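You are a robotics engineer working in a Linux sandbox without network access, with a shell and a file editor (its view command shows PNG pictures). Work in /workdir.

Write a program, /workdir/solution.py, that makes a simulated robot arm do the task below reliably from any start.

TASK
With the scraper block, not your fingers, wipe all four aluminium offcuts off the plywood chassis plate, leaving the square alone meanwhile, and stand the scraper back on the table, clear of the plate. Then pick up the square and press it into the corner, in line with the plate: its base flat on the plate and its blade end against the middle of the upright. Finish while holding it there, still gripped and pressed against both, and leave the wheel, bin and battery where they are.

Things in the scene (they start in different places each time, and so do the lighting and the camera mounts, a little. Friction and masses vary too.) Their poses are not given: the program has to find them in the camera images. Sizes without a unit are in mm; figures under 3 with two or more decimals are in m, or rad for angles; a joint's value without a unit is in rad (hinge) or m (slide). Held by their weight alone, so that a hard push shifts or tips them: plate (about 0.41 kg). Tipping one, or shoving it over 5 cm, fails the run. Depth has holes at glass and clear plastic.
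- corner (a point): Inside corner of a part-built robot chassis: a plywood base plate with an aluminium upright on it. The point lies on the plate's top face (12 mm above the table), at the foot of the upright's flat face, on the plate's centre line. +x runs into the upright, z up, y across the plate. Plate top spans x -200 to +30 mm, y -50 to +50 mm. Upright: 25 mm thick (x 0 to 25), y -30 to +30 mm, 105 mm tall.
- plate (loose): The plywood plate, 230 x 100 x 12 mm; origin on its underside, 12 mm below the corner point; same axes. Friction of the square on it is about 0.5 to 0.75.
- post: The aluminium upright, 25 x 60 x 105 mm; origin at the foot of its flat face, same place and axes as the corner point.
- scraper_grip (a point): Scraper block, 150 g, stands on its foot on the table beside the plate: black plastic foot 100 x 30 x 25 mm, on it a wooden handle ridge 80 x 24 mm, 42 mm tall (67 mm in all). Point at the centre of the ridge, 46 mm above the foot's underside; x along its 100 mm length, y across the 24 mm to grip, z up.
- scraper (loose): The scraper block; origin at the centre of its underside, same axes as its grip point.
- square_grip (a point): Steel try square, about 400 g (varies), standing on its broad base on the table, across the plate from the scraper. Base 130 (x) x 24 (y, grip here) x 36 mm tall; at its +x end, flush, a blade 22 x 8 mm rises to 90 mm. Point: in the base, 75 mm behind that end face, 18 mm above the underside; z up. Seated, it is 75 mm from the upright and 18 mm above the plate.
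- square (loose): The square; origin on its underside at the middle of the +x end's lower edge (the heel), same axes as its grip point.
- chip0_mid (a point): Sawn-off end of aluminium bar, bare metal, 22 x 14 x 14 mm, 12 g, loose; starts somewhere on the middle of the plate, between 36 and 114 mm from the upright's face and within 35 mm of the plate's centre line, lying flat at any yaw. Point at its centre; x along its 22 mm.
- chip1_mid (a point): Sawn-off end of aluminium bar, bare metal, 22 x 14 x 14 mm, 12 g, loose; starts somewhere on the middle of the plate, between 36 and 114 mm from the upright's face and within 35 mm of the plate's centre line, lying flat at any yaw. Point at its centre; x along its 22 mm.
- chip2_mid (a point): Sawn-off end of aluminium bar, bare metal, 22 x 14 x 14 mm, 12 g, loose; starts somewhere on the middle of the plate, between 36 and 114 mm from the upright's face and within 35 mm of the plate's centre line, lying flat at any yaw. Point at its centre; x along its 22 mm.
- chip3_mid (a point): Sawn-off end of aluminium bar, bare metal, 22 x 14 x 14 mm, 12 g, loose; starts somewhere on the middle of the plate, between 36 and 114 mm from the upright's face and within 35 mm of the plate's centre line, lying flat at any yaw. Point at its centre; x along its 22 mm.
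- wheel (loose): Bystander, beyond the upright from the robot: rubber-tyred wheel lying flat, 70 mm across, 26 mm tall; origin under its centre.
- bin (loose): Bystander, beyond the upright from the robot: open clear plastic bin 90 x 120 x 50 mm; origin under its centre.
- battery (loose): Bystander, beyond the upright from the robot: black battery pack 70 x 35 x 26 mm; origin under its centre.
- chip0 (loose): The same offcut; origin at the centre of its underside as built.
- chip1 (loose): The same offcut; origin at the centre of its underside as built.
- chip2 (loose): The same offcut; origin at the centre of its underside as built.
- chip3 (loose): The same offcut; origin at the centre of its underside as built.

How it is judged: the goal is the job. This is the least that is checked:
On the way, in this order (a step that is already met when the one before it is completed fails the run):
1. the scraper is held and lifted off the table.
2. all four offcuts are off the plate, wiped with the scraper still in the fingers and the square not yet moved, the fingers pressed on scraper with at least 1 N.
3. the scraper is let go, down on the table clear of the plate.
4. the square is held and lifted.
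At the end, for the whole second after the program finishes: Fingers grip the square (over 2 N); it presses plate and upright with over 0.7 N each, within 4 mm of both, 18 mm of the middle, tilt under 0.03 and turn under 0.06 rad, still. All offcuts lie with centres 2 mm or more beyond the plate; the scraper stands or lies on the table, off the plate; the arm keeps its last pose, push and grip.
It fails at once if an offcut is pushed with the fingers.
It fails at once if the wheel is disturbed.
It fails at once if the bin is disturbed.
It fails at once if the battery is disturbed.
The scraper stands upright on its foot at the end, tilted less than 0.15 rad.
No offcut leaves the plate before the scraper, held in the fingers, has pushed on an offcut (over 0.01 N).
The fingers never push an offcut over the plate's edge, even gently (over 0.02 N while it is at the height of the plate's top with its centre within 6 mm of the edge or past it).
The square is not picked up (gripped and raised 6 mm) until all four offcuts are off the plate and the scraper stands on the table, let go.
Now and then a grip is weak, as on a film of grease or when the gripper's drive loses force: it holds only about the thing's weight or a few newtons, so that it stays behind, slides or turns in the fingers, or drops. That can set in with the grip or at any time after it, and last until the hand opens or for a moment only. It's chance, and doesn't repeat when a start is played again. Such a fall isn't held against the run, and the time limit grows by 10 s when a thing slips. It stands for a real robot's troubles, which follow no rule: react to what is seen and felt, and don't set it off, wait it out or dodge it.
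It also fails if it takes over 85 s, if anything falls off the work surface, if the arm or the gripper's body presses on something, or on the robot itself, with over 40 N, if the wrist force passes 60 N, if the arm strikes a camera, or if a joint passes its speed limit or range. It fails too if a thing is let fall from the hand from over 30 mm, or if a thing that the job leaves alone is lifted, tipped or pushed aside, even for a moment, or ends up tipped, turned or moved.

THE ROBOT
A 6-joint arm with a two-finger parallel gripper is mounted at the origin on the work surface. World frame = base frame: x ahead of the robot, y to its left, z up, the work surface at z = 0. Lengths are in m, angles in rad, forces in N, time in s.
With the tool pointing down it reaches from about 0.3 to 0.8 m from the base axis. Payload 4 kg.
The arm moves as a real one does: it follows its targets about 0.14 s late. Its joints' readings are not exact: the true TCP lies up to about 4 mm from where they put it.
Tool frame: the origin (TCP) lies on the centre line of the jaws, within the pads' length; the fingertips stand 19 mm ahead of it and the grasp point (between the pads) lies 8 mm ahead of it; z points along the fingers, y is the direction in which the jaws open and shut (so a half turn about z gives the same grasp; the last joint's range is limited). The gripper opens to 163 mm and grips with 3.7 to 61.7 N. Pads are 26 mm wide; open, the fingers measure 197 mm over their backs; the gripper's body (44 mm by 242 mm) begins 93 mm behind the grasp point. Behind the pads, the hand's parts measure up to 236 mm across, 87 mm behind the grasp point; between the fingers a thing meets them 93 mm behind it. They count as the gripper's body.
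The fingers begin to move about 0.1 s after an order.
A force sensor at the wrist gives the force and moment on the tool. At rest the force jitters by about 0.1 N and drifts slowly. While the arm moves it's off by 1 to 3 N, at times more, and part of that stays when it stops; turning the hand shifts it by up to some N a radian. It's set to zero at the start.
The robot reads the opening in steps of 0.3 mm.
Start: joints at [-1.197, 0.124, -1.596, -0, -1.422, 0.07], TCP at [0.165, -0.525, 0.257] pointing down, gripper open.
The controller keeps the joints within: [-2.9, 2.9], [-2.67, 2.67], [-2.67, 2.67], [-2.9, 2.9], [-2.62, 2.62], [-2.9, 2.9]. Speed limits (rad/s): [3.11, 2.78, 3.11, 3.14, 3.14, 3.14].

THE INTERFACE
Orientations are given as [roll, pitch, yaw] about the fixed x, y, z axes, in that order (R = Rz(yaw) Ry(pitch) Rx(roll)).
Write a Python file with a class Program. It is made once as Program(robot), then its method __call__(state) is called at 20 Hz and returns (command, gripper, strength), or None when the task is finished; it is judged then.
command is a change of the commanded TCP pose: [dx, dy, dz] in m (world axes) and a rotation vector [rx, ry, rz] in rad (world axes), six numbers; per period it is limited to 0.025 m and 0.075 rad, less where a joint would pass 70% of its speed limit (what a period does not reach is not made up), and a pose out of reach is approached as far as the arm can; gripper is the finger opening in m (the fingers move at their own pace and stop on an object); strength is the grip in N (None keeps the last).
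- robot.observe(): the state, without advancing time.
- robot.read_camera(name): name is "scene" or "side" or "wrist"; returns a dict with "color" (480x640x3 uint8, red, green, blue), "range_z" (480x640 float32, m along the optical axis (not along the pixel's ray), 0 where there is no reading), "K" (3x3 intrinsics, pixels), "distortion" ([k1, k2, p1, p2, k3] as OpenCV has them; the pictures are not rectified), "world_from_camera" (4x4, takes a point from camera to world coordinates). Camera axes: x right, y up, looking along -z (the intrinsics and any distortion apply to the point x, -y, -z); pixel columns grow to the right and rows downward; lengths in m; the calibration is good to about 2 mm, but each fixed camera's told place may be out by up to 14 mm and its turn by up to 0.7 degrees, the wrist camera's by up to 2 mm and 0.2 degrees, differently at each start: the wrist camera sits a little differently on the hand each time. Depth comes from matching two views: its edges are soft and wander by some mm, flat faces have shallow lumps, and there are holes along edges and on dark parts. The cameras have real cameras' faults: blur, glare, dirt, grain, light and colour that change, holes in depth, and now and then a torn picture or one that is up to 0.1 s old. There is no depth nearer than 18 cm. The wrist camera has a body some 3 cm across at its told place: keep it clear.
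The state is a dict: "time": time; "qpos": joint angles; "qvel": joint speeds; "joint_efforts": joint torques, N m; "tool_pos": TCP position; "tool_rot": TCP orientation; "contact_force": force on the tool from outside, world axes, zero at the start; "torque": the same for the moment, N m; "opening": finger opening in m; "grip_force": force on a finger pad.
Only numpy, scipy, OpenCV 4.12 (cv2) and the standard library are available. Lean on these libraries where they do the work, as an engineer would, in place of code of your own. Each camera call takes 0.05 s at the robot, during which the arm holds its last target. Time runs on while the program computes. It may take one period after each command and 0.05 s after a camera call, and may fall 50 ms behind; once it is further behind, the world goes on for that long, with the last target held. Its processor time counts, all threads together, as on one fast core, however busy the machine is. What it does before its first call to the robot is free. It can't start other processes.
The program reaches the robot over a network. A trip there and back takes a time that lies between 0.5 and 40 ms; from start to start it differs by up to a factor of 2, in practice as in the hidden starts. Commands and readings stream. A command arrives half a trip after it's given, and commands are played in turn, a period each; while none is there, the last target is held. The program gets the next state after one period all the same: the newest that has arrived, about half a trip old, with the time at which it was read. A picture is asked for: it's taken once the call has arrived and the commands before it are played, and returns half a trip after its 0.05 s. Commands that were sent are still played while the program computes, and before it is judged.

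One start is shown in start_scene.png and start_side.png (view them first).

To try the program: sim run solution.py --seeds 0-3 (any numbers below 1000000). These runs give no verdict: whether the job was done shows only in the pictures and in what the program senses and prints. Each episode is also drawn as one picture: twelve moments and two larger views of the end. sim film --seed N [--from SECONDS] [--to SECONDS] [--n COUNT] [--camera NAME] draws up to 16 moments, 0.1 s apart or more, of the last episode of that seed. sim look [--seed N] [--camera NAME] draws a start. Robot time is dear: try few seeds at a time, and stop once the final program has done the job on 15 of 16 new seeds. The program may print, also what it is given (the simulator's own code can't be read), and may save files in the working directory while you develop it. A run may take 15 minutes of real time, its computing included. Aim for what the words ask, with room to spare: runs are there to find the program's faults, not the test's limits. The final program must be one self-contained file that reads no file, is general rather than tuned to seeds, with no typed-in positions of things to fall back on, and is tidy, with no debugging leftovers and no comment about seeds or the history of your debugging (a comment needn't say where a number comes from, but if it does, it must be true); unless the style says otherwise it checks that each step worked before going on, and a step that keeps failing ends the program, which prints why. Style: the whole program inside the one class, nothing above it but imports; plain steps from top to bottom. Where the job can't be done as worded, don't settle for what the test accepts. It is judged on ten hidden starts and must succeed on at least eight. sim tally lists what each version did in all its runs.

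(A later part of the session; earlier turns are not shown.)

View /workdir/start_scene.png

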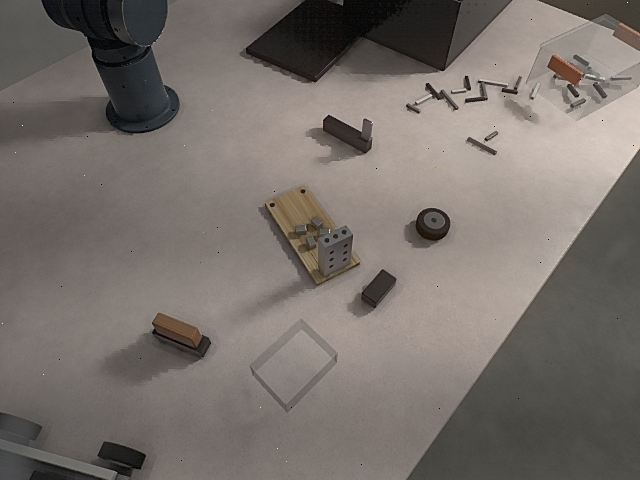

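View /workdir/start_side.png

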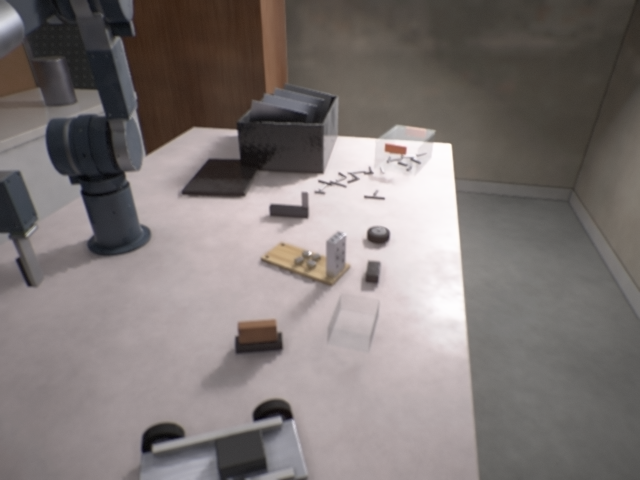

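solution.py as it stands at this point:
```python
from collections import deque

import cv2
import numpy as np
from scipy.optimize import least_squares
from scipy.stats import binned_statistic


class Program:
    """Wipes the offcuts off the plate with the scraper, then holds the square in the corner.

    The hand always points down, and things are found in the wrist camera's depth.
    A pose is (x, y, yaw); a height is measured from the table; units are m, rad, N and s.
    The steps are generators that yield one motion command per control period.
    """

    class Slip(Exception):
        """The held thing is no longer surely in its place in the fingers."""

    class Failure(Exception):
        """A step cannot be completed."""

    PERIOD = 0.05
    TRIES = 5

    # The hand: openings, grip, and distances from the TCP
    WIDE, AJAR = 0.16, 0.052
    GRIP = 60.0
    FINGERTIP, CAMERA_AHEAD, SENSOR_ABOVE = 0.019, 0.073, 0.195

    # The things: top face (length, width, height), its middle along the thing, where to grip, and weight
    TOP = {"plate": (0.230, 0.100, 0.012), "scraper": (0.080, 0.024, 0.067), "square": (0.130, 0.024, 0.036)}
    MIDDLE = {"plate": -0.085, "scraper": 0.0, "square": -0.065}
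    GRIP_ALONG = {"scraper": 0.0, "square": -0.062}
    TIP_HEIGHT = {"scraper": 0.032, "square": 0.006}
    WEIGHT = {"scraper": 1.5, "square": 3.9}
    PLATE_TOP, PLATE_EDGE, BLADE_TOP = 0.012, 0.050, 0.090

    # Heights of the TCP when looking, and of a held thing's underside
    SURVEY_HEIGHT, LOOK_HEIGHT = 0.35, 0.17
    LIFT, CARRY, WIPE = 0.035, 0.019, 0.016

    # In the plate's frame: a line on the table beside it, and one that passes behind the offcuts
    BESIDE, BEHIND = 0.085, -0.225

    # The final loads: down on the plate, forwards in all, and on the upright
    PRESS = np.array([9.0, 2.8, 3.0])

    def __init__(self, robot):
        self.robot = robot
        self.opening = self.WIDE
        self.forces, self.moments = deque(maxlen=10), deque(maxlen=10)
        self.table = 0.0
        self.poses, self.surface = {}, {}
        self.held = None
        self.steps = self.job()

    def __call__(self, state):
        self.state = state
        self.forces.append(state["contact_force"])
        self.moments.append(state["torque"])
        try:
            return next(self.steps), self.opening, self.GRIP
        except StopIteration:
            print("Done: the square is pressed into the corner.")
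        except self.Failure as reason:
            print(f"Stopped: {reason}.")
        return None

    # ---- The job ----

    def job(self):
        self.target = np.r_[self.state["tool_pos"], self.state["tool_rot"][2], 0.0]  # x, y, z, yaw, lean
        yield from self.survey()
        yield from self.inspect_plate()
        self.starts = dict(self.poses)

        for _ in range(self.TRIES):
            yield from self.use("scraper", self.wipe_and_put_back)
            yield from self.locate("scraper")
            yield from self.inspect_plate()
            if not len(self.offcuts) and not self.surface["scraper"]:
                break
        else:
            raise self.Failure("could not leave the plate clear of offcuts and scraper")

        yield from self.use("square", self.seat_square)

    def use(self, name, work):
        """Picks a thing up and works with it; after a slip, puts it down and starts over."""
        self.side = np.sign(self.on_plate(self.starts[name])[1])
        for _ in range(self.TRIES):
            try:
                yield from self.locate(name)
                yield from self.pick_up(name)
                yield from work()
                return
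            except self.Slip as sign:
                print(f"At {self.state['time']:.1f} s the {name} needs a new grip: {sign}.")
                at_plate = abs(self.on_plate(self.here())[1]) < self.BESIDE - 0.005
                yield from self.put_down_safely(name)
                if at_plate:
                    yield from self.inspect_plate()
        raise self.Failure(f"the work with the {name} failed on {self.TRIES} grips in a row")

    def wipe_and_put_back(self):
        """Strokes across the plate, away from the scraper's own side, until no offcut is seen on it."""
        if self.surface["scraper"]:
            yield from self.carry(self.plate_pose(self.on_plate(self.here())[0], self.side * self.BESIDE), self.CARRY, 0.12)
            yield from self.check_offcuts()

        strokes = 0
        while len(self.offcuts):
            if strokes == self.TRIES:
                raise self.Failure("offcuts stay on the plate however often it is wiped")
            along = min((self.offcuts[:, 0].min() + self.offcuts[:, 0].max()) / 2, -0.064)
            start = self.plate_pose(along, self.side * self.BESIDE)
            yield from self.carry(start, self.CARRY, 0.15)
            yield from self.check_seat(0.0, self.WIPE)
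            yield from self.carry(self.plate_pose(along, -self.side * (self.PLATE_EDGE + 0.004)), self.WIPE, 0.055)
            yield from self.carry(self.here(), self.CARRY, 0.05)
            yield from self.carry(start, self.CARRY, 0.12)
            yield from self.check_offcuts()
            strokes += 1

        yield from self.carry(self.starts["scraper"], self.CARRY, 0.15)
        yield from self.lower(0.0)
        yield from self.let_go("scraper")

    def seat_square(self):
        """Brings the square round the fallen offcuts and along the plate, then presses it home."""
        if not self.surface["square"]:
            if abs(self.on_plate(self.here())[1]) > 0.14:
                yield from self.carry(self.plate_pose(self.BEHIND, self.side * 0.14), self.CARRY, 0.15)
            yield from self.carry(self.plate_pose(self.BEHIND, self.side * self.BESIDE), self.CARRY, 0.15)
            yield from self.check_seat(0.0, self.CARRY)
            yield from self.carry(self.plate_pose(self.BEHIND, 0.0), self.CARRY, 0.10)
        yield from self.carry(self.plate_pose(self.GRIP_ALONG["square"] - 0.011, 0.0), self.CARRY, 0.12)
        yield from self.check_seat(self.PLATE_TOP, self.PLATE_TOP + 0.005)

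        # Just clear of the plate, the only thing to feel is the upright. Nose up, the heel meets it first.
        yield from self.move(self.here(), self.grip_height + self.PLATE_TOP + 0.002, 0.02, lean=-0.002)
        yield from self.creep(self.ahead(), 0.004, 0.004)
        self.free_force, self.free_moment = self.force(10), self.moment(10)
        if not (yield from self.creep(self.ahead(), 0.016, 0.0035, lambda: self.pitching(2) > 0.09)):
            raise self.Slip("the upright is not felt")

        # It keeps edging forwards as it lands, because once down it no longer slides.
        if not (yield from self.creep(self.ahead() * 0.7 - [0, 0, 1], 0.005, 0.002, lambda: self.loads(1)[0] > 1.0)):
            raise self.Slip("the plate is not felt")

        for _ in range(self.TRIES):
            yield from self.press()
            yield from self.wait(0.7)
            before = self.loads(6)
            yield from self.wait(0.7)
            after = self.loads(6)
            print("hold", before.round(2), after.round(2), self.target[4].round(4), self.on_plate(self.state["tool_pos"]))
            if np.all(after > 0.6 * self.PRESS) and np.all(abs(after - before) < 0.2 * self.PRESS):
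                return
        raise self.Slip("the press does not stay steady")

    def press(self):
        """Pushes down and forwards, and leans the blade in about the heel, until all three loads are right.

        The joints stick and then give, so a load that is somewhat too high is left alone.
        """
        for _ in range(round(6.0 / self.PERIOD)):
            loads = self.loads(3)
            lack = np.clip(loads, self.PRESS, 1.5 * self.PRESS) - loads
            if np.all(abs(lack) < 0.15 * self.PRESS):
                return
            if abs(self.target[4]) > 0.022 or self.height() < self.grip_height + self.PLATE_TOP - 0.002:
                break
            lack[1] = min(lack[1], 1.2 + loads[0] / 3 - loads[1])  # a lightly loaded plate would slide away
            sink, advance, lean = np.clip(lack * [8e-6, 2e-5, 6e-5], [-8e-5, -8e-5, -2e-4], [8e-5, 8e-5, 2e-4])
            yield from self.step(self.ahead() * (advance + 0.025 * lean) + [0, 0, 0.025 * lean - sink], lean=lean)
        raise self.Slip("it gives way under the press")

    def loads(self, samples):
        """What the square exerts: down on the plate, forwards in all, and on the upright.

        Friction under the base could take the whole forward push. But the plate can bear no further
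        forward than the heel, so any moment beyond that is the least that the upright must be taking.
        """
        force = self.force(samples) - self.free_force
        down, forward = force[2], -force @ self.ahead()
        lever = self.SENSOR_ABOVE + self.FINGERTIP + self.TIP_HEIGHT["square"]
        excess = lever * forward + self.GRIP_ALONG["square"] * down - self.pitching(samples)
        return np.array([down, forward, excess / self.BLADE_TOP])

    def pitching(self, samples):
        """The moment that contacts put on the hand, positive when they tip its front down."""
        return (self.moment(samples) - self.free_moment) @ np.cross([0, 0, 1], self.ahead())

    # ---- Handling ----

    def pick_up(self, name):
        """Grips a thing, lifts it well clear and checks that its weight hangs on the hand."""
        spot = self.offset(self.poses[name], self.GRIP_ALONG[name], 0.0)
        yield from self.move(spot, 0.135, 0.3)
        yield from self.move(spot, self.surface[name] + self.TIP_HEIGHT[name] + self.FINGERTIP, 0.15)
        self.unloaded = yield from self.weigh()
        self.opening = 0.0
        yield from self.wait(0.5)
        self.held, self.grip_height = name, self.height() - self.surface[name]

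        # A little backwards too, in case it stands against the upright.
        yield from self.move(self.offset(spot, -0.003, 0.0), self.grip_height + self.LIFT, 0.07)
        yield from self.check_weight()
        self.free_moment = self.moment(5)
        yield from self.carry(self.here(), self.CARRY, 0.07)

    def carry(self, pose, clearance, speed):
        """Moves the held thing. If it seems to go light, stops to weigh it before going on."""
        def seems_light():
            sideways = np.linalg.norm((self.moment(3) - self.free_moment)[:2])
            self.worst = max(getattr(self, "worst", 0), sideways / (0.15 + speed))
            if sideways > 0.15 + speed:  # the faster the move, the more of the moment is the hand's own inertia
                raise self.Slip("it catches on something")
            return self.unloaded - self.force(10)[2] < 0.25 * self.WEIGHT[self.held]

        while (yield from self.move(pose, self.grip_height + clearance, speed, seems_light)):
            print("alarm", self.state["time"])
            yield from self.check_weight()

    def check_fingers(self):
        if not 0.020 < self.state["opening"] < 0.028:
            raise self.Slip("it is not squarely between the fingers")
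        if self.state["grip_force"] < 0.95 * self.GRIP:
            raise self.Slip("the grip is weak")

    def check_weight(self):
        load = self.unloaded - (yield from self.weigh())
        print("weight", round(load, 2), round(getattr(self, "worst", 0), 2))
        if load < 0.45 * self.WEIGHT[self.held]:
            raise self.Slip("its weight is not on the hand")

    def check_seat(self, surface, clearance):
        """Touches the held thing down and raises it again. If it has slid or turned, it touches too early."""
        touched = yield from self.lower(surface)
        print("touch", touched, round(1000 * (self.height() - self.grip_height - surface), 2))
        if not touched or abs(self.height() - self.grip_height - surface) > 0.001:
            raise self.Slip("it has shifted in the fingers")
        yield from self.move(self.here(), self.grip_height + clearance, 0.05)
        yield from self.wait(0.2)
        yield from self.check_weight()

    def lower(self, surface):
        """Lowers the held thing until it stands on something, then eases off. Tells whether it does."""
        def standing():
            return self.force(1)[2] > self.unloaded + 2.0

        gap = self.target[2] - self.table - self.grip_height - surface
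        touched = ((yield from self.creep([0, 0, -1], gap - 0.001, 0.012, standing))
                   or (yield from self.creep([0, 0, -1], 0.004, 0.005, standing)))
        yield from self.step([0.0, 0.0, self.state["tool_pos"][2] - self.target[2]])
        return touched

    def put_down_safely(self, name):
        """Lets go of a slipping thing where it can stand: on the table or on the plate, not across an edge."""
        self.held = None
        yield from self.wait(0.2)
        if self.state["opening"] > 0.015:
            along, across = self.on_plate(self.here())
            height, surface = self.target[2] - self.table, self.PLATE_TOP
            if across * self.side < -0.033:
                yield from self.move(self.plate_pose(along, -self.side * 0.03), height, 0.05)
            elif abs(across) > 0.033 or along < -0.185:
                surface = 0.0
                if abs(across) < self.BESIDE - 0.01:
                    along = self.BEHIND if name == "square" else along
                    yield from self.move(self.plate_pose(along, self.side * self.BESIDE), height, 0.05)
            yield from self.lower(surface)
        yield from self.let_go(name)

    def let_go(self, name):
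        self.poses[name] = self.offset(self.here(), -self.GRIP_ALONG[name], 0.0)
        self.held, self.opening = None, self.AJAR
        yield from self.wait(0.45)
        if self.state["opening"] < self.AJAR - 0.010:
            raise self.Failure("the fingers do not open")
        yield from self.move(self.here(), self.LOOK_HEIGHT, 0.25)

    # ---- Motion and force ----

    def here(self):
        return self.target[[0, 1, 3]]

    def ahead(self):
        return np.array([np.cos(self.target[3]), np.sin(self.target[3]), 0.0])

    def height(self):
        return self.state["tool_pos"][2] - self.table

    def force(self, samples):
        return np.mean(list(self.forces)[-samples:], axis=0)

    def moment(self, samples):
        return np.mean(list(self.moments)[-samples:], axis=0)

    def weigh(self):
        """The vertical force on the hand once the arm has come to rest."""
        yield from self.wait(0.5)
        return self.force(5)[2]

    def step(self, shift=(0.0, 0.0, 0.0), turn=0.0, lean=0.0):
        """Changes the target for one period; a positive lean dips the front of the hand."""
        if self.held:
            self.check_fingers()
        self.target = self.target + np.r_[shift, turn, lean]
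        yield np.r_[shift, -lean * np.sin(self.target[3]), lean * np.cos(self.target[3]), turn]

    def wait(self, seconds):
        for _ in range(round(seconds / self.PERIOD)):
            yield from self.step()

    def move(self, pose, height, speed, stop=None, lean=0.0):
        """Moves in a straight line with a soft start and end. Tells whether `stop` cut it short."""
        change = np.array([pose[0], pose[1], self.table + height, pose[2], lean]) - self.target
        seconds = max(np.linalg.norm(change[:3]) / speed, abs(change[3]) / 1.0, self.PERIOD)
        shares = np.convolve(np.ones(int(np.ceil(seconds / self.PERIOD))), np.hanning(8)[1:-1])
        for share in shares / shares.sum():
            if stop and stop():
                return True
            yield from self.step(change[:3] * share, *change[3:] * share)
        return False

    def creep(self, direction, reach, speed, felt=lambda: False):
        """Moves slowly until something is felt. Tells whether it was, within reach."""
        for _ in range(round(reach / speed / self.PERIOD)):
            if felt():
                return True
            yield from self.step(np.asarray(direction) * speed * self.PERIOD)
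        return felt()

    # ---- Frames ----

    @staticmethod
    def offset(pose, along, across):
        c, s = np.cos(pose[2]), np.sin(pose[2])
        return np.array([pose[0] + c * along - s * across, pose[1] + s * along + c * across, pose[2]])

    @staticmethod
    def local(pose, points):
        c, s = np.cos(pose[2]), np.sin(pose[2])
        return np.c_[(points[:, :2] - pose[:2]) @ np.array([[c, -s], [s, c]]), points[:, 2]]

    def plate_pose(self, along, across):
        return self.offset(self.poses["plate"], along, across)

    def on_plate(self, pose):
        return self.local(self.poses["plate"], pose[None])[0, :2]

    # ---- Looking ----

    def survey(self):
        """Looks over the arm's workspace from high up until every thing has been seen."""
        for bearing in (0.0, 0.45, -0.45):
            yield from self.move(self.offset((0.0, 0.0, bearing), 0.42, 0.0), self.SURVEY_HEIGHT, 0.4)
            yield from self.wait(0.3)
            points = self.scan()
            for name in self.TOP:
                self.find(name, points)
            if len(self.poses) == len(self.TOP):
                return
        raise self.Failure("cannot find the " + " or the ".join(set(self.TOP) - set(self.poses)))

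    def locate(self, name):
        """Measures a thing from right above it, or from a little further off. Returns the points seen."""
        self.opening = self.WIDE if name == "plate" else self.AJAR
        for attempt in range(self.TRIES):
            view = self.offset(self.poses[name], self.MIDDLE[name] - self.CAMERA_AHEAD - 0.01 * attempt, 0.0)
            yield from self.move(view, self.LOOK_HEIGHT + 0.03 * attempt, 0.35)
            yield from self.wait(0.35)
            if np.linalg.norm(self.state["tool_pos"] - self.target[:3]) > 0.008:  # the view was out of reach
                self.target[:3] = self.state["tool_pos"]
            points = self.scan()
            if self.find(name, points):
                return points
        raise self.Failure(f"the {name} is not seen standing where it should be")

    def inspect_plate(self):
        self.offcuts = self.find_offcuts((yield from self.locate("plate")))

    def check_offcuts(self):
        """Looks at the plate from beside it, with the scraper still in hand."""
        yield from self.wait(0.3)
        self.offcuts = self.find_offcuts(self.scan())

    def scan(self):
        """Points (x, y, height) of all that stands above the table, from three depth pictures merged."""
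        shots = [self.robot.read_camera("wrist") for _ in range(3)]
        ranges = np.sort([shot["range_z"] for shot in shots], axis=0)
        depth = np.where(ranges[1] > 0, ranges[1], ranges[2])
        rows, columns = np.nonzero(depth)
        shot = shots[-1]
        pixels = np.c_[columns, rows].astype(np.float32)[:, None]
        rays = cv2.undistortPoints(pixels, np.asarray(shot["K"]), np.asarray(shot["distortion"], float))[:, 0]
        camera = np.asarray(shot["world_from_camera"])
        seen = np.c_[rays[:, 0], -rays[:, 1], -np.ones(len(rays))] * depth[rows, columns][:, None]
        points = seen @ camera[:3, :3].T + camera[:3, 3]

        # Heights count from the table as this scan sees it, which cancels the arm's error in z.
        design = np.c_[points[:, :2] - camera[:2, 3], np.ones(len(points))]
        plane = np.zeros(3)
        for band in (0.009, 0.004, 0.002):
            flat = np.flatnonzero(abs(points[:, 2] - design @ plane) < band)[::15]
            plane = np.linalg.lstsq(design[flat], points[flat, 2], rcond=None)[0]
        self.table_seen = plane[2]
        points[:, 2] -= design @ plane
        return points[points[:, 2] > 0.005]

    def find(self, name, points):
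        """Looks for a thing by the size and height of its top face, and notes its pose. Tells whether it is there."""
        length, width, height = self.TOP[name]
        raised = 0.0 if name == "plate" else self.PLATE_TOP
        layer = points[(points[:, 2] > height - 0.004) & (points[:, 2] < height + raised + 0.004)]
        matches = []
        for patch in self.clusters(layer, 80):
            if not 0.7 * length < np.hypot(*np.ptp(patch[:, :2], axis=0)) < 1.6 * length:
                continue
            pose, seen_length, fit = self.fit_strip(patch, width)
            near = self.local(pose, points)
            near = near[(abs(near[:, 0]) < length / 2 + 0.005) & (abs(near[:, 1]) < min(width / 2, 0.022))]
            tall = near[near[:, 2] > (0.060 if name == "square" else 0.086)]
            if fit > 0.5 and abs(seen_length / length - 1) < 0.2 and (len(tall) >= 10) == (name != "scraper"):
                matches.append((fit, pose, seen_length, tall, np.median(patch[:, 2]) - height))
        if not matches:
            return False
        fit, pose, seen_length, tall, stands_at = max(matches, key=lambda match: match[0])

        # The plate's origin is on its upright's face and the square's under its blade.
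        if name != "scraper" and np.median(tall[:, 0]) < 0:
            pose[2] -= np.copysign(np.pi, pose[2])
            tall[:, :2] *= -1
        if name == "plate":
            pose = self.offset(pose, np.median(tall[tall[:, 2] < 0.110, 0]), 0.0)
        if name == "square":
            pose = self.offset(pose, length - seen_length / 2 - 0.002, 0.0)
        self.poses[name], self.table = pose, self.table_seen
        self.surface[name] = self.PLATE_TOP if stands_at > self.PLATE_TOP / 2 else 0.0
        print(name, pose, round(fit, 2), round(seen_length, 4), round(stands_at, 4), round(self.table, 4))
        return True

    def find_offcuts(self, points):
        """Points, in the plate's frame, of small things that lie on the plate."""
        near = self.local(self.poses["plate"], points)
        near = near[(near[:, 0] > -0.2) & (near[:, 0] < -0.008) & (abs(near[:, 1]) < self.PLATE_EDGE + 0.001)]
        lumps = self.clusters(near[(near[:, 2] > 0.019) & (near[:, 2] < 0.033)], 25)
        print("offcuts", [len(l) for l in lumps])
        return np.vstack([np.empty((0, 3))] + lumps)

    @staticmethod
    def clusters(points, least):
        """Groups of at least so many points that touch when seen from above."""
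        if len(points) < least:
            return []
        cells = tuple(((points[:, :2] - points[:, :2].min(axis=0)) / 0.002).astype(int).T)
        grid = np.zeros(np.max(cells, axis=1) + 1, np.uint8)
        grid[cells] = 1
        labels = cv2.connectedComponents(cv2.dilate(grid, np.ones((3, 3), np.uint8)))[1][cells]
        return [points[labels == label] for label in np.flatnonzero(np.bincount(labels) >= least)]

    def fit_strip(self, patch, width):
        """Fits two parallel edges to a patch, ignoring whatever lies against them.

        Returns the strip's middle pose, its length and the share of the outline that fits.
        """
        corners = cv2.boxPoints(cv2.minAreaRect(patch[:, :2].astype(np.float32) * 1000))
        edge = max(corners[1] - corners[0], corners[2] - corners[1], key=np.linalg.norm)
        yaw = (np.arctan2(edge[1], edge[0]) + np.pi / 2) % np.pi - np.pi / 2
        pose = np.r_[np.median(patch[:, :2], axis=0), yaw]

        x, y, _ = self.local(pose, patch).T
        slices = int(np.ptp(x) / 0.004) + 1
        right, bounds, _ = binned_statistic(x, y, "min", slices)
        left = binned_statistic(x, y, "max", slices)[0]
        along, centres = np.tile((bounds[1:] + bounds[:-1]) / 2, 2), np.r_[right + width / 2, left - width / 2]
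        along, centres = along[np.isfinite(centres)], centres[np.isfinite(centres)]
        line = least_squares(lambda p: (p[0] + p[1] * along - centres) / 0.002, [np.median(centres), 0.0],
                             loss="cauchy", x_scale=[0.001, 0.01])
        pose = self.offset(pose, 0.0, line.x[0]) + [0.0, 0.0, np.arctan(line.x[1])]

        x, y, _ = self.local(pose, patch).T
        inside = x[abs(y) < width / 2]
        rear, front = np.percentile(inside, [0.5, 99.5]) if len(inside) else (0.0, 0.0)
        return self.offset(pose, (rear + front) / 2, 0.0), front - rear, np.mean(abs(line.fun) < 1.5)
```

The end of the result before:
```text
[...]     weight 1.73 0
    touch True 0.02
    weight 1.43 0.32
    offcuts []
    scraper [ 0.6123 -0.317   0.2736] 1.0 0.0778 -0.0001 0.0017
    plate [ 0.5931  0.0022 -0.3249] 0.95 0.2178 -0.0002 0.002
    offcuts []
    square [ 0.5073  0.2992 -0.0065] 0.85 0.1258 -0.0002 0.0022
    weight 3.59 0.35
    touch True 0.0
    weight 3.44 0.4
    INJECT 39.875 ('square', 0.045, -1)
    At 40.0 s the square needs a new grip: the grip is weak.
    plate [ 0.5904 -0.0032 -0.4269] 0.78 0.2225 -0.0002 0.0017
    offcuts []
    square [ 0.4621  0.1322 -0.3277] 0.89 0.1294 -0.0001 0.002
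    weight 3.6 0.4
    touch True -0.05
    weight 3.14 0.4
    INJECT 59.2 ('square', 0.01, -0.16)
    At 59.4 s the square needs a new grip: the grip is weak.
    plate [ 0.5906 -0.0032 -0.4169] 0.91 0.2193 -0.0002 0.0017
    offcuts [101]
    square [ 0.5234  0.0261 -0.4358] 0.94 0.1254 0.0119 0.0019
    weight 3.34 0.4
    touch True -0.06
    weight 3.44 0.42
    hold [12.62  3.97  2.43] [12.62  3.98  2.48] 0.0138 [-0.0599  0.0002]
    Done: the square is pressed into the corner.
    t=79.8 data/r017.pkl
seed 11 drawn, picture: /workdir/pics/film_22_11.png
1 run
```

```bash
cd /workdir; python3 - <<'E'
import re
s=open('solution.py').read()
def rep(a,b,n=1):
    global s
    assert s.count(a)>=1,a
    s=s.replace(a,b)
s='\n'.join(l for l in s.split('\n') if not re.match(r'\s*(print\("(hold|alarm|weight|touch|offcuts)|print\(name|self\.worst)',l))
rep("[9.0, 2.8, 3.0]","[8.0, 2.8, 3.4]")
rep('''            print("Done: the square is pressed into the corner.")''','''            down, _, upright = self.loads(6)
            print(f"Done: the square presses the plate with {down:.1f} N and the upright with about {upright:.1f} N.")''')
rep('''        self.opening = self.WIDE
        self.forces, self.moments = deque(maxlen=10), deque(maxlen=10)
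        self.table = 0.0
        self.poses, self.surface = {}, {}
        self.held = None
''','''        self.state = self.target = None                 # the target is x, y, z, yaw and lean
        self.opening = self.WIDE
        self.forces, self.moments = deque(maxlen=10), deque(maxlen=10)
        self.table = self.table_seen = 0.0              # z of the table by the arm's readings
        self.poses, self.starts = {}, {}
        self.surface = {}                               # height of what each thing stands on
        self.offcuts = None                             # points of the offcuts that are on the plate
        self.held = self.side = None                    # the thing in hand, and its side of the plate
        self.grip_height = None                         # of the TCP above the held thing's underside
        self.unloaded = None                            # vertical force on the empty hand
        self.free_force = self.free_moment = None       # readings with the held thing touching nothing
''')
rep("  # x, y, z, yaw, lean","")
rep('''        fit, pose, seen_length, tall, stands_at''','''        _, pose, seen_length, tall, stands_at''')
rep('''            yield from self.carry(self.plate_pose(self.on_plate(self.here())[0], self.side * self.BESIDE), self.CARRY, 0.12)
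''','''            along = self.on_plate(self.here())[0]
            yield from self.carry(self.plate_pose(along, self.side * self.BESIDE), self.CARRY, 0.12)
''')
rep('''            along = min((self.offcuts[:, 0].min() + self.offcuts[:, 0].max()) / 2, -0.064)
''','''            middle = (self.offcuts[:, 0].min() + self.offcuts[:, 0].max()) / 2
            along = min(middle, -0.064)  # the foot stays clear of the upright
''')
rep('''        """Looks for a thing by the size and height of its top face, and notes its pose. Tells whether it is there."""''','''        """Looks for a thing by the size and height of its top face and notes its pose. Tells whether it is there.

        The plate and the square have something tall at one end; the scraper has not.
        """''')
open('solution.py','w').write(s)
E
cat > hold.py <<'E'
Dev=Program
class Program(Dev):
    def job(self):
        yield from super().job()
        L=[]
        for i in range(24):
            yield from self.wait(0.05);L.append(self.loads(3))
        print('after finish min',np.min(L,0),'max',np.max(L,0),'lean',self.target[4],self.state['tool_rot'][1],self.on_plate(self.state['tool_pos']))
E
cat solution.py devtail.py hold.py > dev.py; sim run dev.py --seeds 12-15; awk 'length>120' solution.py; cat solution.py
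```

```text
seed 12: ran (56.43 s)
  peaks (forces smoothed over 0.04 s; joint_speed as a share of its limit): {'wrist_N': 13.13, 'joint_speed': 0.37}
  printed:
    after finish min [11.5695  3.3901  2.6345] max [11.8428  3.5936  3.0783] lean 0.0124688326929451 0.012830122179680048 [-0.0579  0.0002]
    Done: the square presses the plate with 11.7 N and the upright with about 2.8 N.
    t=55.1 data/r019.pkl
seed 13: ran (55.59 s)
  peaks (forces smoothed over 0.04 s; joint_speed as a share of its limit): {'wrist_N': 15.14, 'joint_speed': 0.33}
  printed:
    after finish min [10.7728  3.7153  2.6458] max [10.9679  4.02    3.4546] lean 0.010849152252418464 0.011340554688741955 [-0.0586 -0.0002]
    Done: the square presses the plate with 10.9 N and the upright with about 3.2 N.
    t=54.3 data/r020.pkl
seed 14: ran (55.18 s)
  peaks (forces smoothed over 0.04 s; joint_speed as a share of its limit): {'wrist_N': 11.13, 'joint_speed': 0.33}
  printed:
    after finish min [11.1559  3.6045  2.7418] max [11.4269  3.9233  3.3809] lean 0.012566197607895317 0.01219075849807294 [-0.0584  0.0003]
    Done: the square presses the plate with 11.3 N and the upright with about 3.1 N.
    t=53.9 data/r021.pkl
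seed 15: ran (55.48 s)
  peaks (forces smoothed over 0.04 s; joint_speed as a share of its limit): {'wrist_N': 14.11, 'joint_speed': 0.42}
  printed:
    after finish min [11.2797  3.3221  2.673 ] max [11.5649  3.5358  3.2541] lean 0.011025608874467413 0.0117144418117614 [-0.0597  0.0001]
    Done: the square presses the plate with 11.4 N and the upright with about 3.1 N.
    t=54.2 data/r018.pkl
seed 12 drawn, picture: /workdir/pics/film_26_12.png
seed 13 drawn, picture: /workdir/pics/film_26_13.png
seed 14 drawn, picture: /workdir/pics/film_26_14.png
seed 15 drawn, picture: /workdir/pics/film_26_15.png
4 run
from collections import deque

import cv2
import numpy as np
from scipy.optimize import least_squares
from scipy.stats import binned_statistic


class Program:
    """Wipes the offcuts off the plate with the scraper, then holds the square in the corner.

    The hand always points down, and things are found in the wrist camera's depth.
    A pose is (x, y, yaw); a height is measured from the table; units are m, rad, N and s.
    The steps are generators that yield one motion command per control period.
    """

    class Slip(Exception):
        """The held thing is no longer surely in its place in the fingers."""

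    class Failure(Exception):
        """A step cannot be completed."""

    PERIOD = 0.05
    TRIES = 5

    # The hand: openings, grip, and distances from the TCP
    WIDE, AJAR = 0.16, 0.052
    GRIP = 60.0
    FINGERTIP, CAMERA_AHEAD, SENSOR_ABOVE = 0.019, 0.073, 0.195

    # The things: top face (length, width, height), its middle along the thing, where to grip, and weight
    TOP = {"plate": (0.230, 0.100, 0.012), "scraper": (0.080, 0.024, 0.067), "square": (0.130, 0.024, 0.036)}
    MIDDLE = {"plate": -0.085, "scraper": 0.0, "square": -0.065}
    GRIP_ALONG = {"scraper": 0.0, "square": -0.062}
    TIP_HEIGHT = {"scraper": 0.032, "square": 0.006}
    WEIGHT = {"scraper": 1.5, "square": 3.9}
    PLATE_TOP, PLATE_EDGE, BLADE_TOP = 0.012, 0.050, 0.090

    # Heights of the TCP when looking, and of a held thing's underside
    SURVEY_HEIGHT, LOOK_HEIGHT = 0.35, 0.17
    LIFT, CARRY, WIPE = 0.035, 0.019, 0.016

    # In the plate's frame: a line on the table beside it, and one that passes behind the offcuts
    BESIDE, BEHIND = 0.085, -0.225

    # The final loads: down on the plate, forwards in all, and on the upright
    PRESS = np.array([8.0, 2.8, 3.4])

    def __init__(self, robot):
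        self.robot = robot
        self.state = self.target = None                 # the target is x, y, z, yaw and lean
        self.opening = self.WIDE
        self.forces, self.moments = deque(maxlen=10), deque(maxlen=10)
        self.table = self.table_seen = 0.0              # z of the table by the arm's readings
        self.poses, self.starts = {}, {}
        self.surface = {}                               # height of what each thing stands on
        self.offcuts = None                             # points of the offcuts that are on the plate
        self.held = self.side = None                    # the thing in hand, and its side of the plate
        self.grip_height = None                         # of the TCP above the held thing's underside
        self.unloaded = None                            # vertical force on the empty hand
        self.free_force = self.free_moment = None       # readings with the held thing touching nothing
        self.steps = self.job()

    def __call__(self, state):
        self.state = state
        self.forces.append(state["contact_force"])
        self.moments.append(state["torque"])
        try:
            return next(self.steps), self.opening, self.GRIP
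        except StopIteration:
            down, _, upright = self.loads(6)
            print(f"Done: the square presses the plate with {down:.1f} N and the upright with about {upright:.1f} N.")
        except self.Failure as reason:
            print(f"Stopped: {reason}.")
        return None

    # ---- The job ----

    def job(self):
        self.target = np.r_[self.state["tool_pos"], self.state["tool_rot"][2], 0.0]
        yield from self.survey()
        yield from self.inspect_plate()
        self.starts = dict(self.poses)

        for _ in range(self.TRIES):
            yield from self.use("scraper", self.wipe_and_put_back)
            yield from self.locate("scraper")
            yield from self.inspect_plate()
            if not len(self.offcuts) and not self.surface["scraper"]:
                break
        else:
            raise self.Failure("could not leave the plate clear of offcuts and scraper")

        yield from self.use("square", self.seat_square)

    def use(self, name, work):
        """Picks a thing up and works with it; after a slip, puts it down and starts over."""
        self.side = np.sign(self.on_plate(self.starts[name])[1])
        for _ in range(self.TRIES):
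            try:
                yield from self.locate(name)
                yield from self.pick_up(name)
                yield from work()
                return
            except self.Slip as sign:
                print(f"At {self.state['time']:.1f} s the {name} needs a new grip: {sign}.")
                at_plate = abs(self.on_plate(self.here())[1]) < self.BESIDE - 0.005
                yield from self.put_down_safely(name)
                if at_plate:
                    yield from self.inspect_plate()
        raise self.Failure(f"the work with the {name} failed on {self.TRIES} grips in a row")

    def wipe_and_put_back(self):
        """Strokes across the plate, away from the scraper's own side, until no offcut is seen on it."""
        if self.surface["scraper"]:
            along = self.on_plate(self.here())[0]
            yield from self.carry(self.plate_pose(along, self.side * self.BESIDE), self.CARRY, 0.12)
            yield from self.check_offcuts()

        strokes = 0
        while len(self.offcuts):
            if strokes == self.TRIES:
                raise self.Failure("offcuts stay on the plate however often it is wiped")
            middle = (self.offcuts[:, 0].min() + self.offcuts[:, 0].max()) / 2
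            along = min(middle, -0.064)  # the foot stays clear of the upright
            start = self.plate_pose(along, self.side * self.BESIDE)
            yield from self.carry(start, self.CARRY, 0.15)
            yield from self.check_seat(0.0, self.WIPE)
            yield from self.carry(self.plate_pose(along, -self.side * (self.PLATE_EDGE + 0.004)), self.WIPE, 0.055)
            yield from self.carry(self.here(), self.CARRY, 0.05)
            yield from self.carry(start, self.CARRY, 0.12)
            yield from self.check_offcuts()
            strokes += 1

        yield from self.carry(self.starts["scraper"], self.CARRY, 0.15)
        yield from self.lower(0.0)
        yield from self.let_go("scraper")

    def seat_square(self):
        """Brings the square round the fallen offcuts and along the plate, then presses it home."""
        if not self.surface["square"]:
            if abs(self.on_plate(self.here())[1]) > 0.14:
                yield from self.carry(self.plate_pose(self.BEHIND, self.side * 0.14), self.CARRY, 0.15)
            yield from self.carry(self.plate_pose(self.BEHIND, self.side * self.BESIDE), self.CARRY, 0.15)
            yield from self.check_seat(0.0, self.CARRY)
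            yield from self.carry(self.plate_pose(self.BEHIND, 0.0), self.CARRY, 0.10)
        yield from self.carry(self.plate_pose(self.GRIP_ALONG["square"] - 0.011, 0.0), self.CARRY, 0.12)
        yield from self.check_seat(self.PLATE_TOP, self.PLATE_TOP + 0.005)

        # Just clear of the plate, the only thing to feel is the upright. Nose up, the heel meets it first.
        yield from self.move(self.here(), self.grip_height + self.PLATE_TOP + 0.002, 0.02, lean=-0.002)
        yield from self.creep(self.ahead(), 0.004, 0.004)
        self.free_force, self.free_moment = self.force(10), self.moment(10)
        if not (yield from self.creep(self.ahead(), 0.016, 0.0035, lambda: self.pitching(2) > 0.09)):
            raise self.Slip("the upright is not felt")

        # It keeps edging forwards as it lands, because once down it no longer slides.
        if not (yield from self.creep(self.ahead() * 0.7 - [0, 0, 1], 0.005, 0.002, lambda: self.loads(1)[0] > 1.0)):
            raise self.Slip("the plate is not felt")

        for _ in range(self.TRIES):
            yield from self.press()
            yield from self.wait(0.7)
            before = self.loads(6)
            yield from self.wait(0.7)
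            after = self.loads(6)
            if np.all(after > 0.6 * self.PRESS) and np.all(abs(after - before) < 0.2 * self.PRESS):
                return
        raise self.Slip("the press does not stay steady")

    def press(self):
        """Pushes down and forwards, and leans the blade in about the heel, until all three loads are right.

        The joints stick and then give, so a load that is somewhat too high is left alone.
        """
        for _ in range(round(6.0 / self.PERIOD)):
            loads = self.loads(3)
            lack = np.clip(loads, self.PRESS, 1.5 * self.PRESS) - loads
            if np.all(abs(lack) < 0.15 * self.PRESS):
                return
            if abs(self.target[4]) > 0.022 or self.height() < self.grip_height + self.PLATE_TOP - 0.002:
                break
            lack[1] = min(lack[1], 1.2 + loads[0] / 3 - loads[1])  # a lightly loaded plate would slide away
            sink, advance, lean = np.clip(lack * [8e-6, 2e-5, 6e-5], [-8e-5, -8e-5, -2e-4], [8e-5, 8e-5, 2e-4])
            yield from self.step(self.ahead() * (advance + 0.025 * lean) + [0, 0, 0.025 * lean - sink], lean=lean)
        raise self.Slip("it gives way under the press")

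    def loads(self, samples):
        """What the square exerts: down on the plate, forwards in all, and on the upright.

        Friction under the base could take the whole forward push. But the plate can bear no further
        forward than the heel, so any moment beyond that is the least that the upright must be taking.
        """
        force = self.force(samples) - self.free_force
        down, forward = force[2], -force @ self.ahead()
        lever = self.SENSOR_ABOVE + self.FINGERTIP + self.TIP_HEIGHT["square"]
        excess = lever * forward + self.GRIP_ALONG["square"] * down - self.pitching(samples)
        return np.array([down, forward, excess / self.BLADE_TOP])

    def pitching(self, samples):
        """The moment that contacts put on the hand, positive when they tip its front down."""
        return (self.moment(samples) - self.free_moment) @ np.cross([0, 0, 1], self.ahead())

    # ---- Handling ----

    def pick_up(self, name):
        """Grips a thing, lifts it well clear and checks that its weight hangs on the hand."""
        spot = self.offset(self.poses[name], self.GRIP_ALONG[name], 0.0)
        yield from self.move(spot, 0.135, 0.3)
        yield from self.move(spot, self.surface[name] + self.TIP_HEIGHT[name] + self.FINGERTIP, 0.15)
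        self.unloaded = yield from self.weigh()
        self.opening = 0.0
        yield from self.wait(0.5)
        self.held, self.grip_height = name, self.height() - self.surface[name]

        # A little backwards too, in case it stands against the upright.
        yield from self.move(self.offset(spot, -0.003, 0.0), self.grip_height + self.LIFT, 0.07)
        yield from self.check_weight()
        self.free_moment = self.moment(5)
        yield from self.carry(self.here(), self.CARRY, 0.07)

    def carry(self, pose, clearance, speed):
        """Moves the held thing. If it seems to go light, stops to weigh it before going on."""
        def seems_light():
            sideways = np.linalg.norm((self.moment(3) - self.free_moment)[:2])
            if sideways > 0.15 + speed:  # the faster the move, the more of the moment is the hand's own inertia
                raise self.Slip("it catches on something")
            return self.unloaded - self.force(10)[2] < 0.25 * self.WEIGHT[self.held]

        while (yield from self.move(pose, self.grip_height + clearance, speed, seems_light)):
            yield from self.check_weight()

    def check_fingers(self):
        if not 0.020 < self.state["opening"] < 0.028:
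            raise self.Slip("it is not squarely between the fingers")
        if self.state["grip_force"] < 0.95 * self.GRIP:
            raise self.Slip("the grip is weak")

    def check_weight(self):
        load = self.unloaded - (yield from self.weigh())
        if load < 0.45 * self.WEIGHT[self.held]:
            raise self.Slip("its weight is not on the hand")

    def check_seat(self, surface, clearance):
        """Touches the held thing down and raises it again. If it has slid or turned, it touches too early."""
        touched = yield from self.lower(surface)
        if not touched or abs(self.height() - self.grip_height - surface) > 0.001:
            raise self.Slip("it has shifted in the fingers")
        yield from self.move(self.here(), self.grip_height + clearance, 0.05)
        yield from self.wait(0.2)
        yield from self.check_weight()

    def lower(self, surface):
        """Lowers the held thing until it stands on something, then eases off. Tells whether it does."""
        def standing():
            return self.force(1)[2] > self.unloaded + 2.0

        gap = self.target[2] - self.table - self.grip_height - surface
        touched = ((yield from self.creep([0, 0, -1], gap - 0.001, 0.012, standing))
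                   or (yield from self.creep([0, 0, -1], 0.004, 0.005, standing)))
        yield from self.step([0.0, 0.0, self.state["tool_pos"][2] - self.target[2]])
        return touched

    def put_down_safely(self, name):
        """Lets go of a slipping thing where it can stand: on the table or on the plate, not across an edge."""
        self.held = None
        yield from self.wait(0.2)
        if self.state["opening"] > 0.015:
            along, across = self.on_plate(self.here())
            height, surface = self.target[2] - self.table, self.PLATE_TOP
            if across * self.side < -0.033:
                yield from self.move(self.plate_pose(along, -self.side * 0.03), height, 0.05)
            elif abs(across) > 0.033 or along < -0.185:
                surface = 0.0
                if abs(across) < self.BESIDE - 0.01:
                    along = self.BEHIND if name == "square" else along
                    yield from self.move(self.plate_pose(along, self.side * self.BESIDE), height, 0.05)
            yield from self.lower(surface)
        yield from self.let_go(name)

    def let_go(self, name):
        self.poses[name] = self.offset(self.here(), -self.GRIP_ALONG[name], 0.0)
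        self.held, self.opening = None, self.AJAR
        yield from self.wait(0.45)
        if self.state["opening"] < self.AJAR - 0.010:
            raise self.Failure("the fingers do not open")
        yield from self.move(self.here(), self.LOOK_HEIGHT, 0.25)

    # ---- Motion and force ----

    def here(self):
        return self.target[[0, 1, 3]]

    def ahead(self):
        return np.array([np.cos(self.target[3]), np.sin(self.target[3]), 0.0])

    def height(self):
        return self.state["tool_pos"][2] - self.table

    def force(self, samples):
        return np.mean(list(self.forces)[-samples:], axis=0)

    def moment(self, samples):
        return np.mean(list(self.moments)[-samples:], axis=0)

    def weigh(self):
        """The vertical force on the hand once the arm has come to rest."""
        yield from self.wait(0.5)
        return self.force(5)[2]

    def step(self, shift=(0.0, 0.0, 0.0), turn=0.0, lean=0.0):
        """Changes the target for one period; a positive lean dips the front of the hand."""
        if self.held:
            self.check_fingers()
        self.target = self.target + np.r_[shift, turn, lean]
        yield np.r_[shift, -lean * np.sin(self.target[3]), lean * np.cos(self.target[3]), turn]

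    def wait(self, seconds):
        for _ in range(round(seconds / self.PERIOD)):
            yield from self.step()

    def move(self, pose, height, speed, stop=None, lean=0.0):
        """Moves in a straight line with a soft start and end. Tells whether `stop` cut it short."""
        change = np.array([pose[0], pose[1], self.table + height, pose[2], lean]) - self.target
        seconds = max(np.linalg.norm(change[:3]) / speed, abs(change[3]) / 1.0, self.PERIOD)
        shares = np.convolve(np.ones(int(np.ceil(seconds / self.PERIOD))), np.hanning(8)[1:-1])
        for share in shares / shares.sum():
            if stop and stop():
                return True
            yield from self.step(change[:3] * share, *change[3:] * share)
        return False

    def creep(self, direction, reach, speed, felt=lambda: False):
        """Moves slowly until something is felt. Tells whether it was, within reach."""
        for _ in range(round(reach / speed / self.PERIOD)):
            if felt():
                return True
            yield from self.step(np.asarray(direction) * speed * self.PERIOD)
        return felt()

    # ---- Frames ----

    @staticmethod
    def offset(pose, along, across):
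        c, s = np.cos(pose[2]), np.sin(pose[2])
        return np.array([pose[0] + c * along - s * across, pose[1] + s * along + c * across, pose[2]])

    @staticmethod
    def local(pose, points):
        c, s = np.cos(pose[2]), np.sin(pose[2])
        return np.c_[(points[:, :2] - pose[:2]) @ np.array([[c, -s], [s, c]]), points[:, 2]]

    def plate_pose(self, along, across):
        return self.offset(self.poses["plate"], along, across)

    def on_plate(self, pose):
        return self.local(self.poses["plate"], pose[None])[0, :2]

    # ---- Looking ----

    def survey(self):
        """Looks over the arm's workspace from high up until every thing has been seen."""
        for bearing in (0.0, 0.45, -0.45):
            yield from self.move(self.offset((0.0, 0.0, bearing), 0.42, 0.0), self.SURVEY_HEIGHT, 0.4)
            yield from self.wait(0.3)
            points = self.scan()
            for name in self.TOP:
                self.find(name, points)
            if len(self.poses) == len(self.TOP):
                return
        raise self.Failure("cannot find the " + " or the ".join(set(self.TOP) - set(self.poses)))

    def locate(self, name):
        """Measures a thing from right above it, or from a little further off. Returns the points seen."""
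        self.opening = self.WIDE if name == "plate" else self.AJAR
        for attempt in range(self.TRIES):
            view = self.offset(self.poses[name], self.MIDDLE[name] - self.CAMERA_AHEAD - 0.01 * attempt, 0.0)
            yield from self.move(view, self.LOOK_HEIGHT + 0.03 * attempt, 0.35)
            yield from self.wait(0.35)
            if np.linalg.norm(self.state["tool_pos"] - self.target[:3]) > 0.008:  # the view was out of reach
                self.target[:3] = self.state["tool_pos"]
            points = self.scan()
            if self.find(name, points):
                return points
        raise self.Failure(f"the {name} is not seen standing where it should be")

    def inspect_plate(self):
        self.offcuts = self.find_offcuts((yield from self.locate("plate")))

    def check_offcuts(self):
        """Looks at the plate from beside it, with the scraper still in hand."""
        yield from self.wait(0.3)
        self.offcuts = self.find_offcuts(self.scan())

    def scan(self):
        """Points (x, y, height) of all that stands above the table, from three depth pictures merged."""
        shots = [self.robot.read_camera("wrist") for _ in range(3)]
        ranges = np.sort([shot["range_z"] for shot in shots], axis=0)
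        depth = np.where(ranges[1] > 0, ranges[1], ranges[2])
        rows, columns = np.nonzero(depth)
        shot = shots[-1]
        pixels = np.c_[columns, rows].astype(np.float32)[:, None]
        rays = cv2.undistortPoints(pixels, np.asarray(shot["K"]), np.asarray(shot["distortion"], float))[:, 0]
        camera = np.asarray(shot["world_from_camera"])
        seen = np.c_[rays[:, 0], -rays[:, 1], -np.ones(len(rays))] * depth[rows, columns][:, None]
        points = seen @ camera[:3, :3].T + camera[:3, 3]

        # Heights count from the table as this scan sees it, which cancels the arm's error in z.
        design = np.c_[points[:, :2] - camera[:2, 3], np.ones(len(points))]
        plane = np.zeros(3)
        for band in (0.009, 0.004, 0.002):
            flat = np.flatnonzero(abs(points[:, 2] - design @ plane) < band)[::15]
            plane = np.linalg.lstsq(design[flat], points[flat, 2], rcond=None)[0]
        self.table_seen = plane[2]
        points[:, 2] -= design @ plane
        return points[points[:, 2] > 0.005]

    def find(self, name, points):
        """Looks for a thing by the size and height of its top face and notes its pose. Tells whether it is there.

        The plate and the square have something tall at one end; the scraper has not.
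        """
        length, width, height = self.TOP[name]
        raised = 0.0 if name == "plate" else self.PLATE_TOP
        layer = points[(points[:, 2] > height - 0.004) & (points[:, 2] < height + raised + 0.004)]
        matches = []
        for patch in self.clusters(layer, 80):
            if not 0.7 * length < np.hypot(*np.ptp(patch[:, :2], axis=0)) < 1.6 * length:
                continue
            pose, seen_length, fit = self.fit_strip(patch, width)
            near = self.local(pose, points)
            near = near[(abs(near[:, 0]) < length / 2 + 0.005) & (abs(near[:, 1]) < min(width / 2, 0.022))]
            tall = near[near[:, 2] > (0.060 if name == "square" else 0.086)]
            if fit > 0.5 and abs(seen_length / length - 1) < 0.2 and (len(tall) >= 10) == (name != "scraper"):
                matches.append((fit, pose, seen_length, tall, np.median(patch[:, 2]) - height))
        if not matches:
            return False
        _, pose, seen_length, tall, stands_at = max(matches, key=lambda match: match[0])

        # The plate's origin is on its upright's face and the square's under its blade.
        if name != "scraper" and np.median(tall[:, 0]) < 0:
            pose[2] -= np.copysign(np.pi, pose[2])
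            tall[:, :2] *= -1
        if name == "plate":
            pose = self.offset(pose, np.median(tall[tall[:, 2] < 0.110, 0]), 0.0)
        if name == "square":
            pose = self.offset(pose, length - seen_length / 2 - 0.002, 0.0)
        self.poses[name], self.table = pose, self.table_seen
        self.surface[name] = self.PLATE_TOP if stands_at > self.PLATE_TOP / 2 else 0.0
        return True

    def find_offcuts(self, points):
        """Points, in the plate's frame, of small things that lie on the plate."""
        near = self.local(self.poses["plate"], points)
        near = near[(near[:, 0] > -0.2) & (near[:, 0] < -0.008) & (abs(near[:, 1]) < self.PLATE_EDGE + 0.001)]
        lumps = self.clusters(near[(near[:, 2] > 0.019) & (near[:, 2] < 0.033)], 25)
        return np.vstack([np.empty((0, 3))] + lumps)

    @staticmethod
    def clusters(points, least):
        """Groups of at least so many points that touch when seen from above."""
        if len(points) < least:
            return []
        cells = tuple(((points[:, :2] - points[:, :2].min(axis=0)) / 0.002).astype(int).T)
        grid = np.zeros(np.max(cells, axis=1) + 1, np.uint8)
        grid[cells] = 1
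        labels = cv2.connectedComponents(cv2.dilate(grid, np.ones((3, 3), np.uint8)))[1][cells]
        return [points[labels == label] for label in np.flatnonzero(np.bincount(labels) >= least)]

    def fit_strip(self, patch, width):
        """Fits two parallel edges to a patch, ignoring whatever lies against them.

        Returns the strip's middle pose, its length and the share of the outline that fits.
        """
        corners = cv2.boxPoints(cv2.minAreaRect(patch[:, :2].astype(np.float32) * 1000))
        edge = max(corners[1] - corners[0], corners[2] - corners[1], key=np.linalg.norm)
        yaw = (np.arctan2(edge[1], edge[0]) + np.pi / 2) % np.pi - np.pi / 2
        pose = np.r_[np.median(patch[:, :2], axis=0), yaw]

        x, y, _ = self.local(pose, patch).T
        slices = int(np.ptp(x) / 0.004) + 1
        right, bounds, _ = binned_statistic(x, y, "min", slices)
        left = binned_statistic(x, y, "max", slices)[0]
        along, centres = np.tile((bounds[1:] + bounds[:-1]) / 2, 2), np.r_[right + width / 2, left - width / 2]
        along, centres = along[np.isfinite(centres)], centres[np.isfinite(centres)]
        line = least_squares(lambda p: (p[0] + p[1] * along - centres) / 0.002, [np.median(centres), 0.0],
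                             loss="cauchy", x_scale=[0.001, 0.01])
        pose = self.offset(pose, 0.0, line.x[0]) + [0.0, 0.0, np.arctan(line.x[1])]

        x, y, _ = self.local(pose, patch).T
        inside = x[abs(y) < width / 2]
        rear, front = np.percentile(inside, [0.5, 99.5]) if len(inside) else (0.0, 0.0)
        return self.offset(pose, (rear + front) / 2, 0.0), front - rear, np.mean(abs(line.fun) < 1.5)
```

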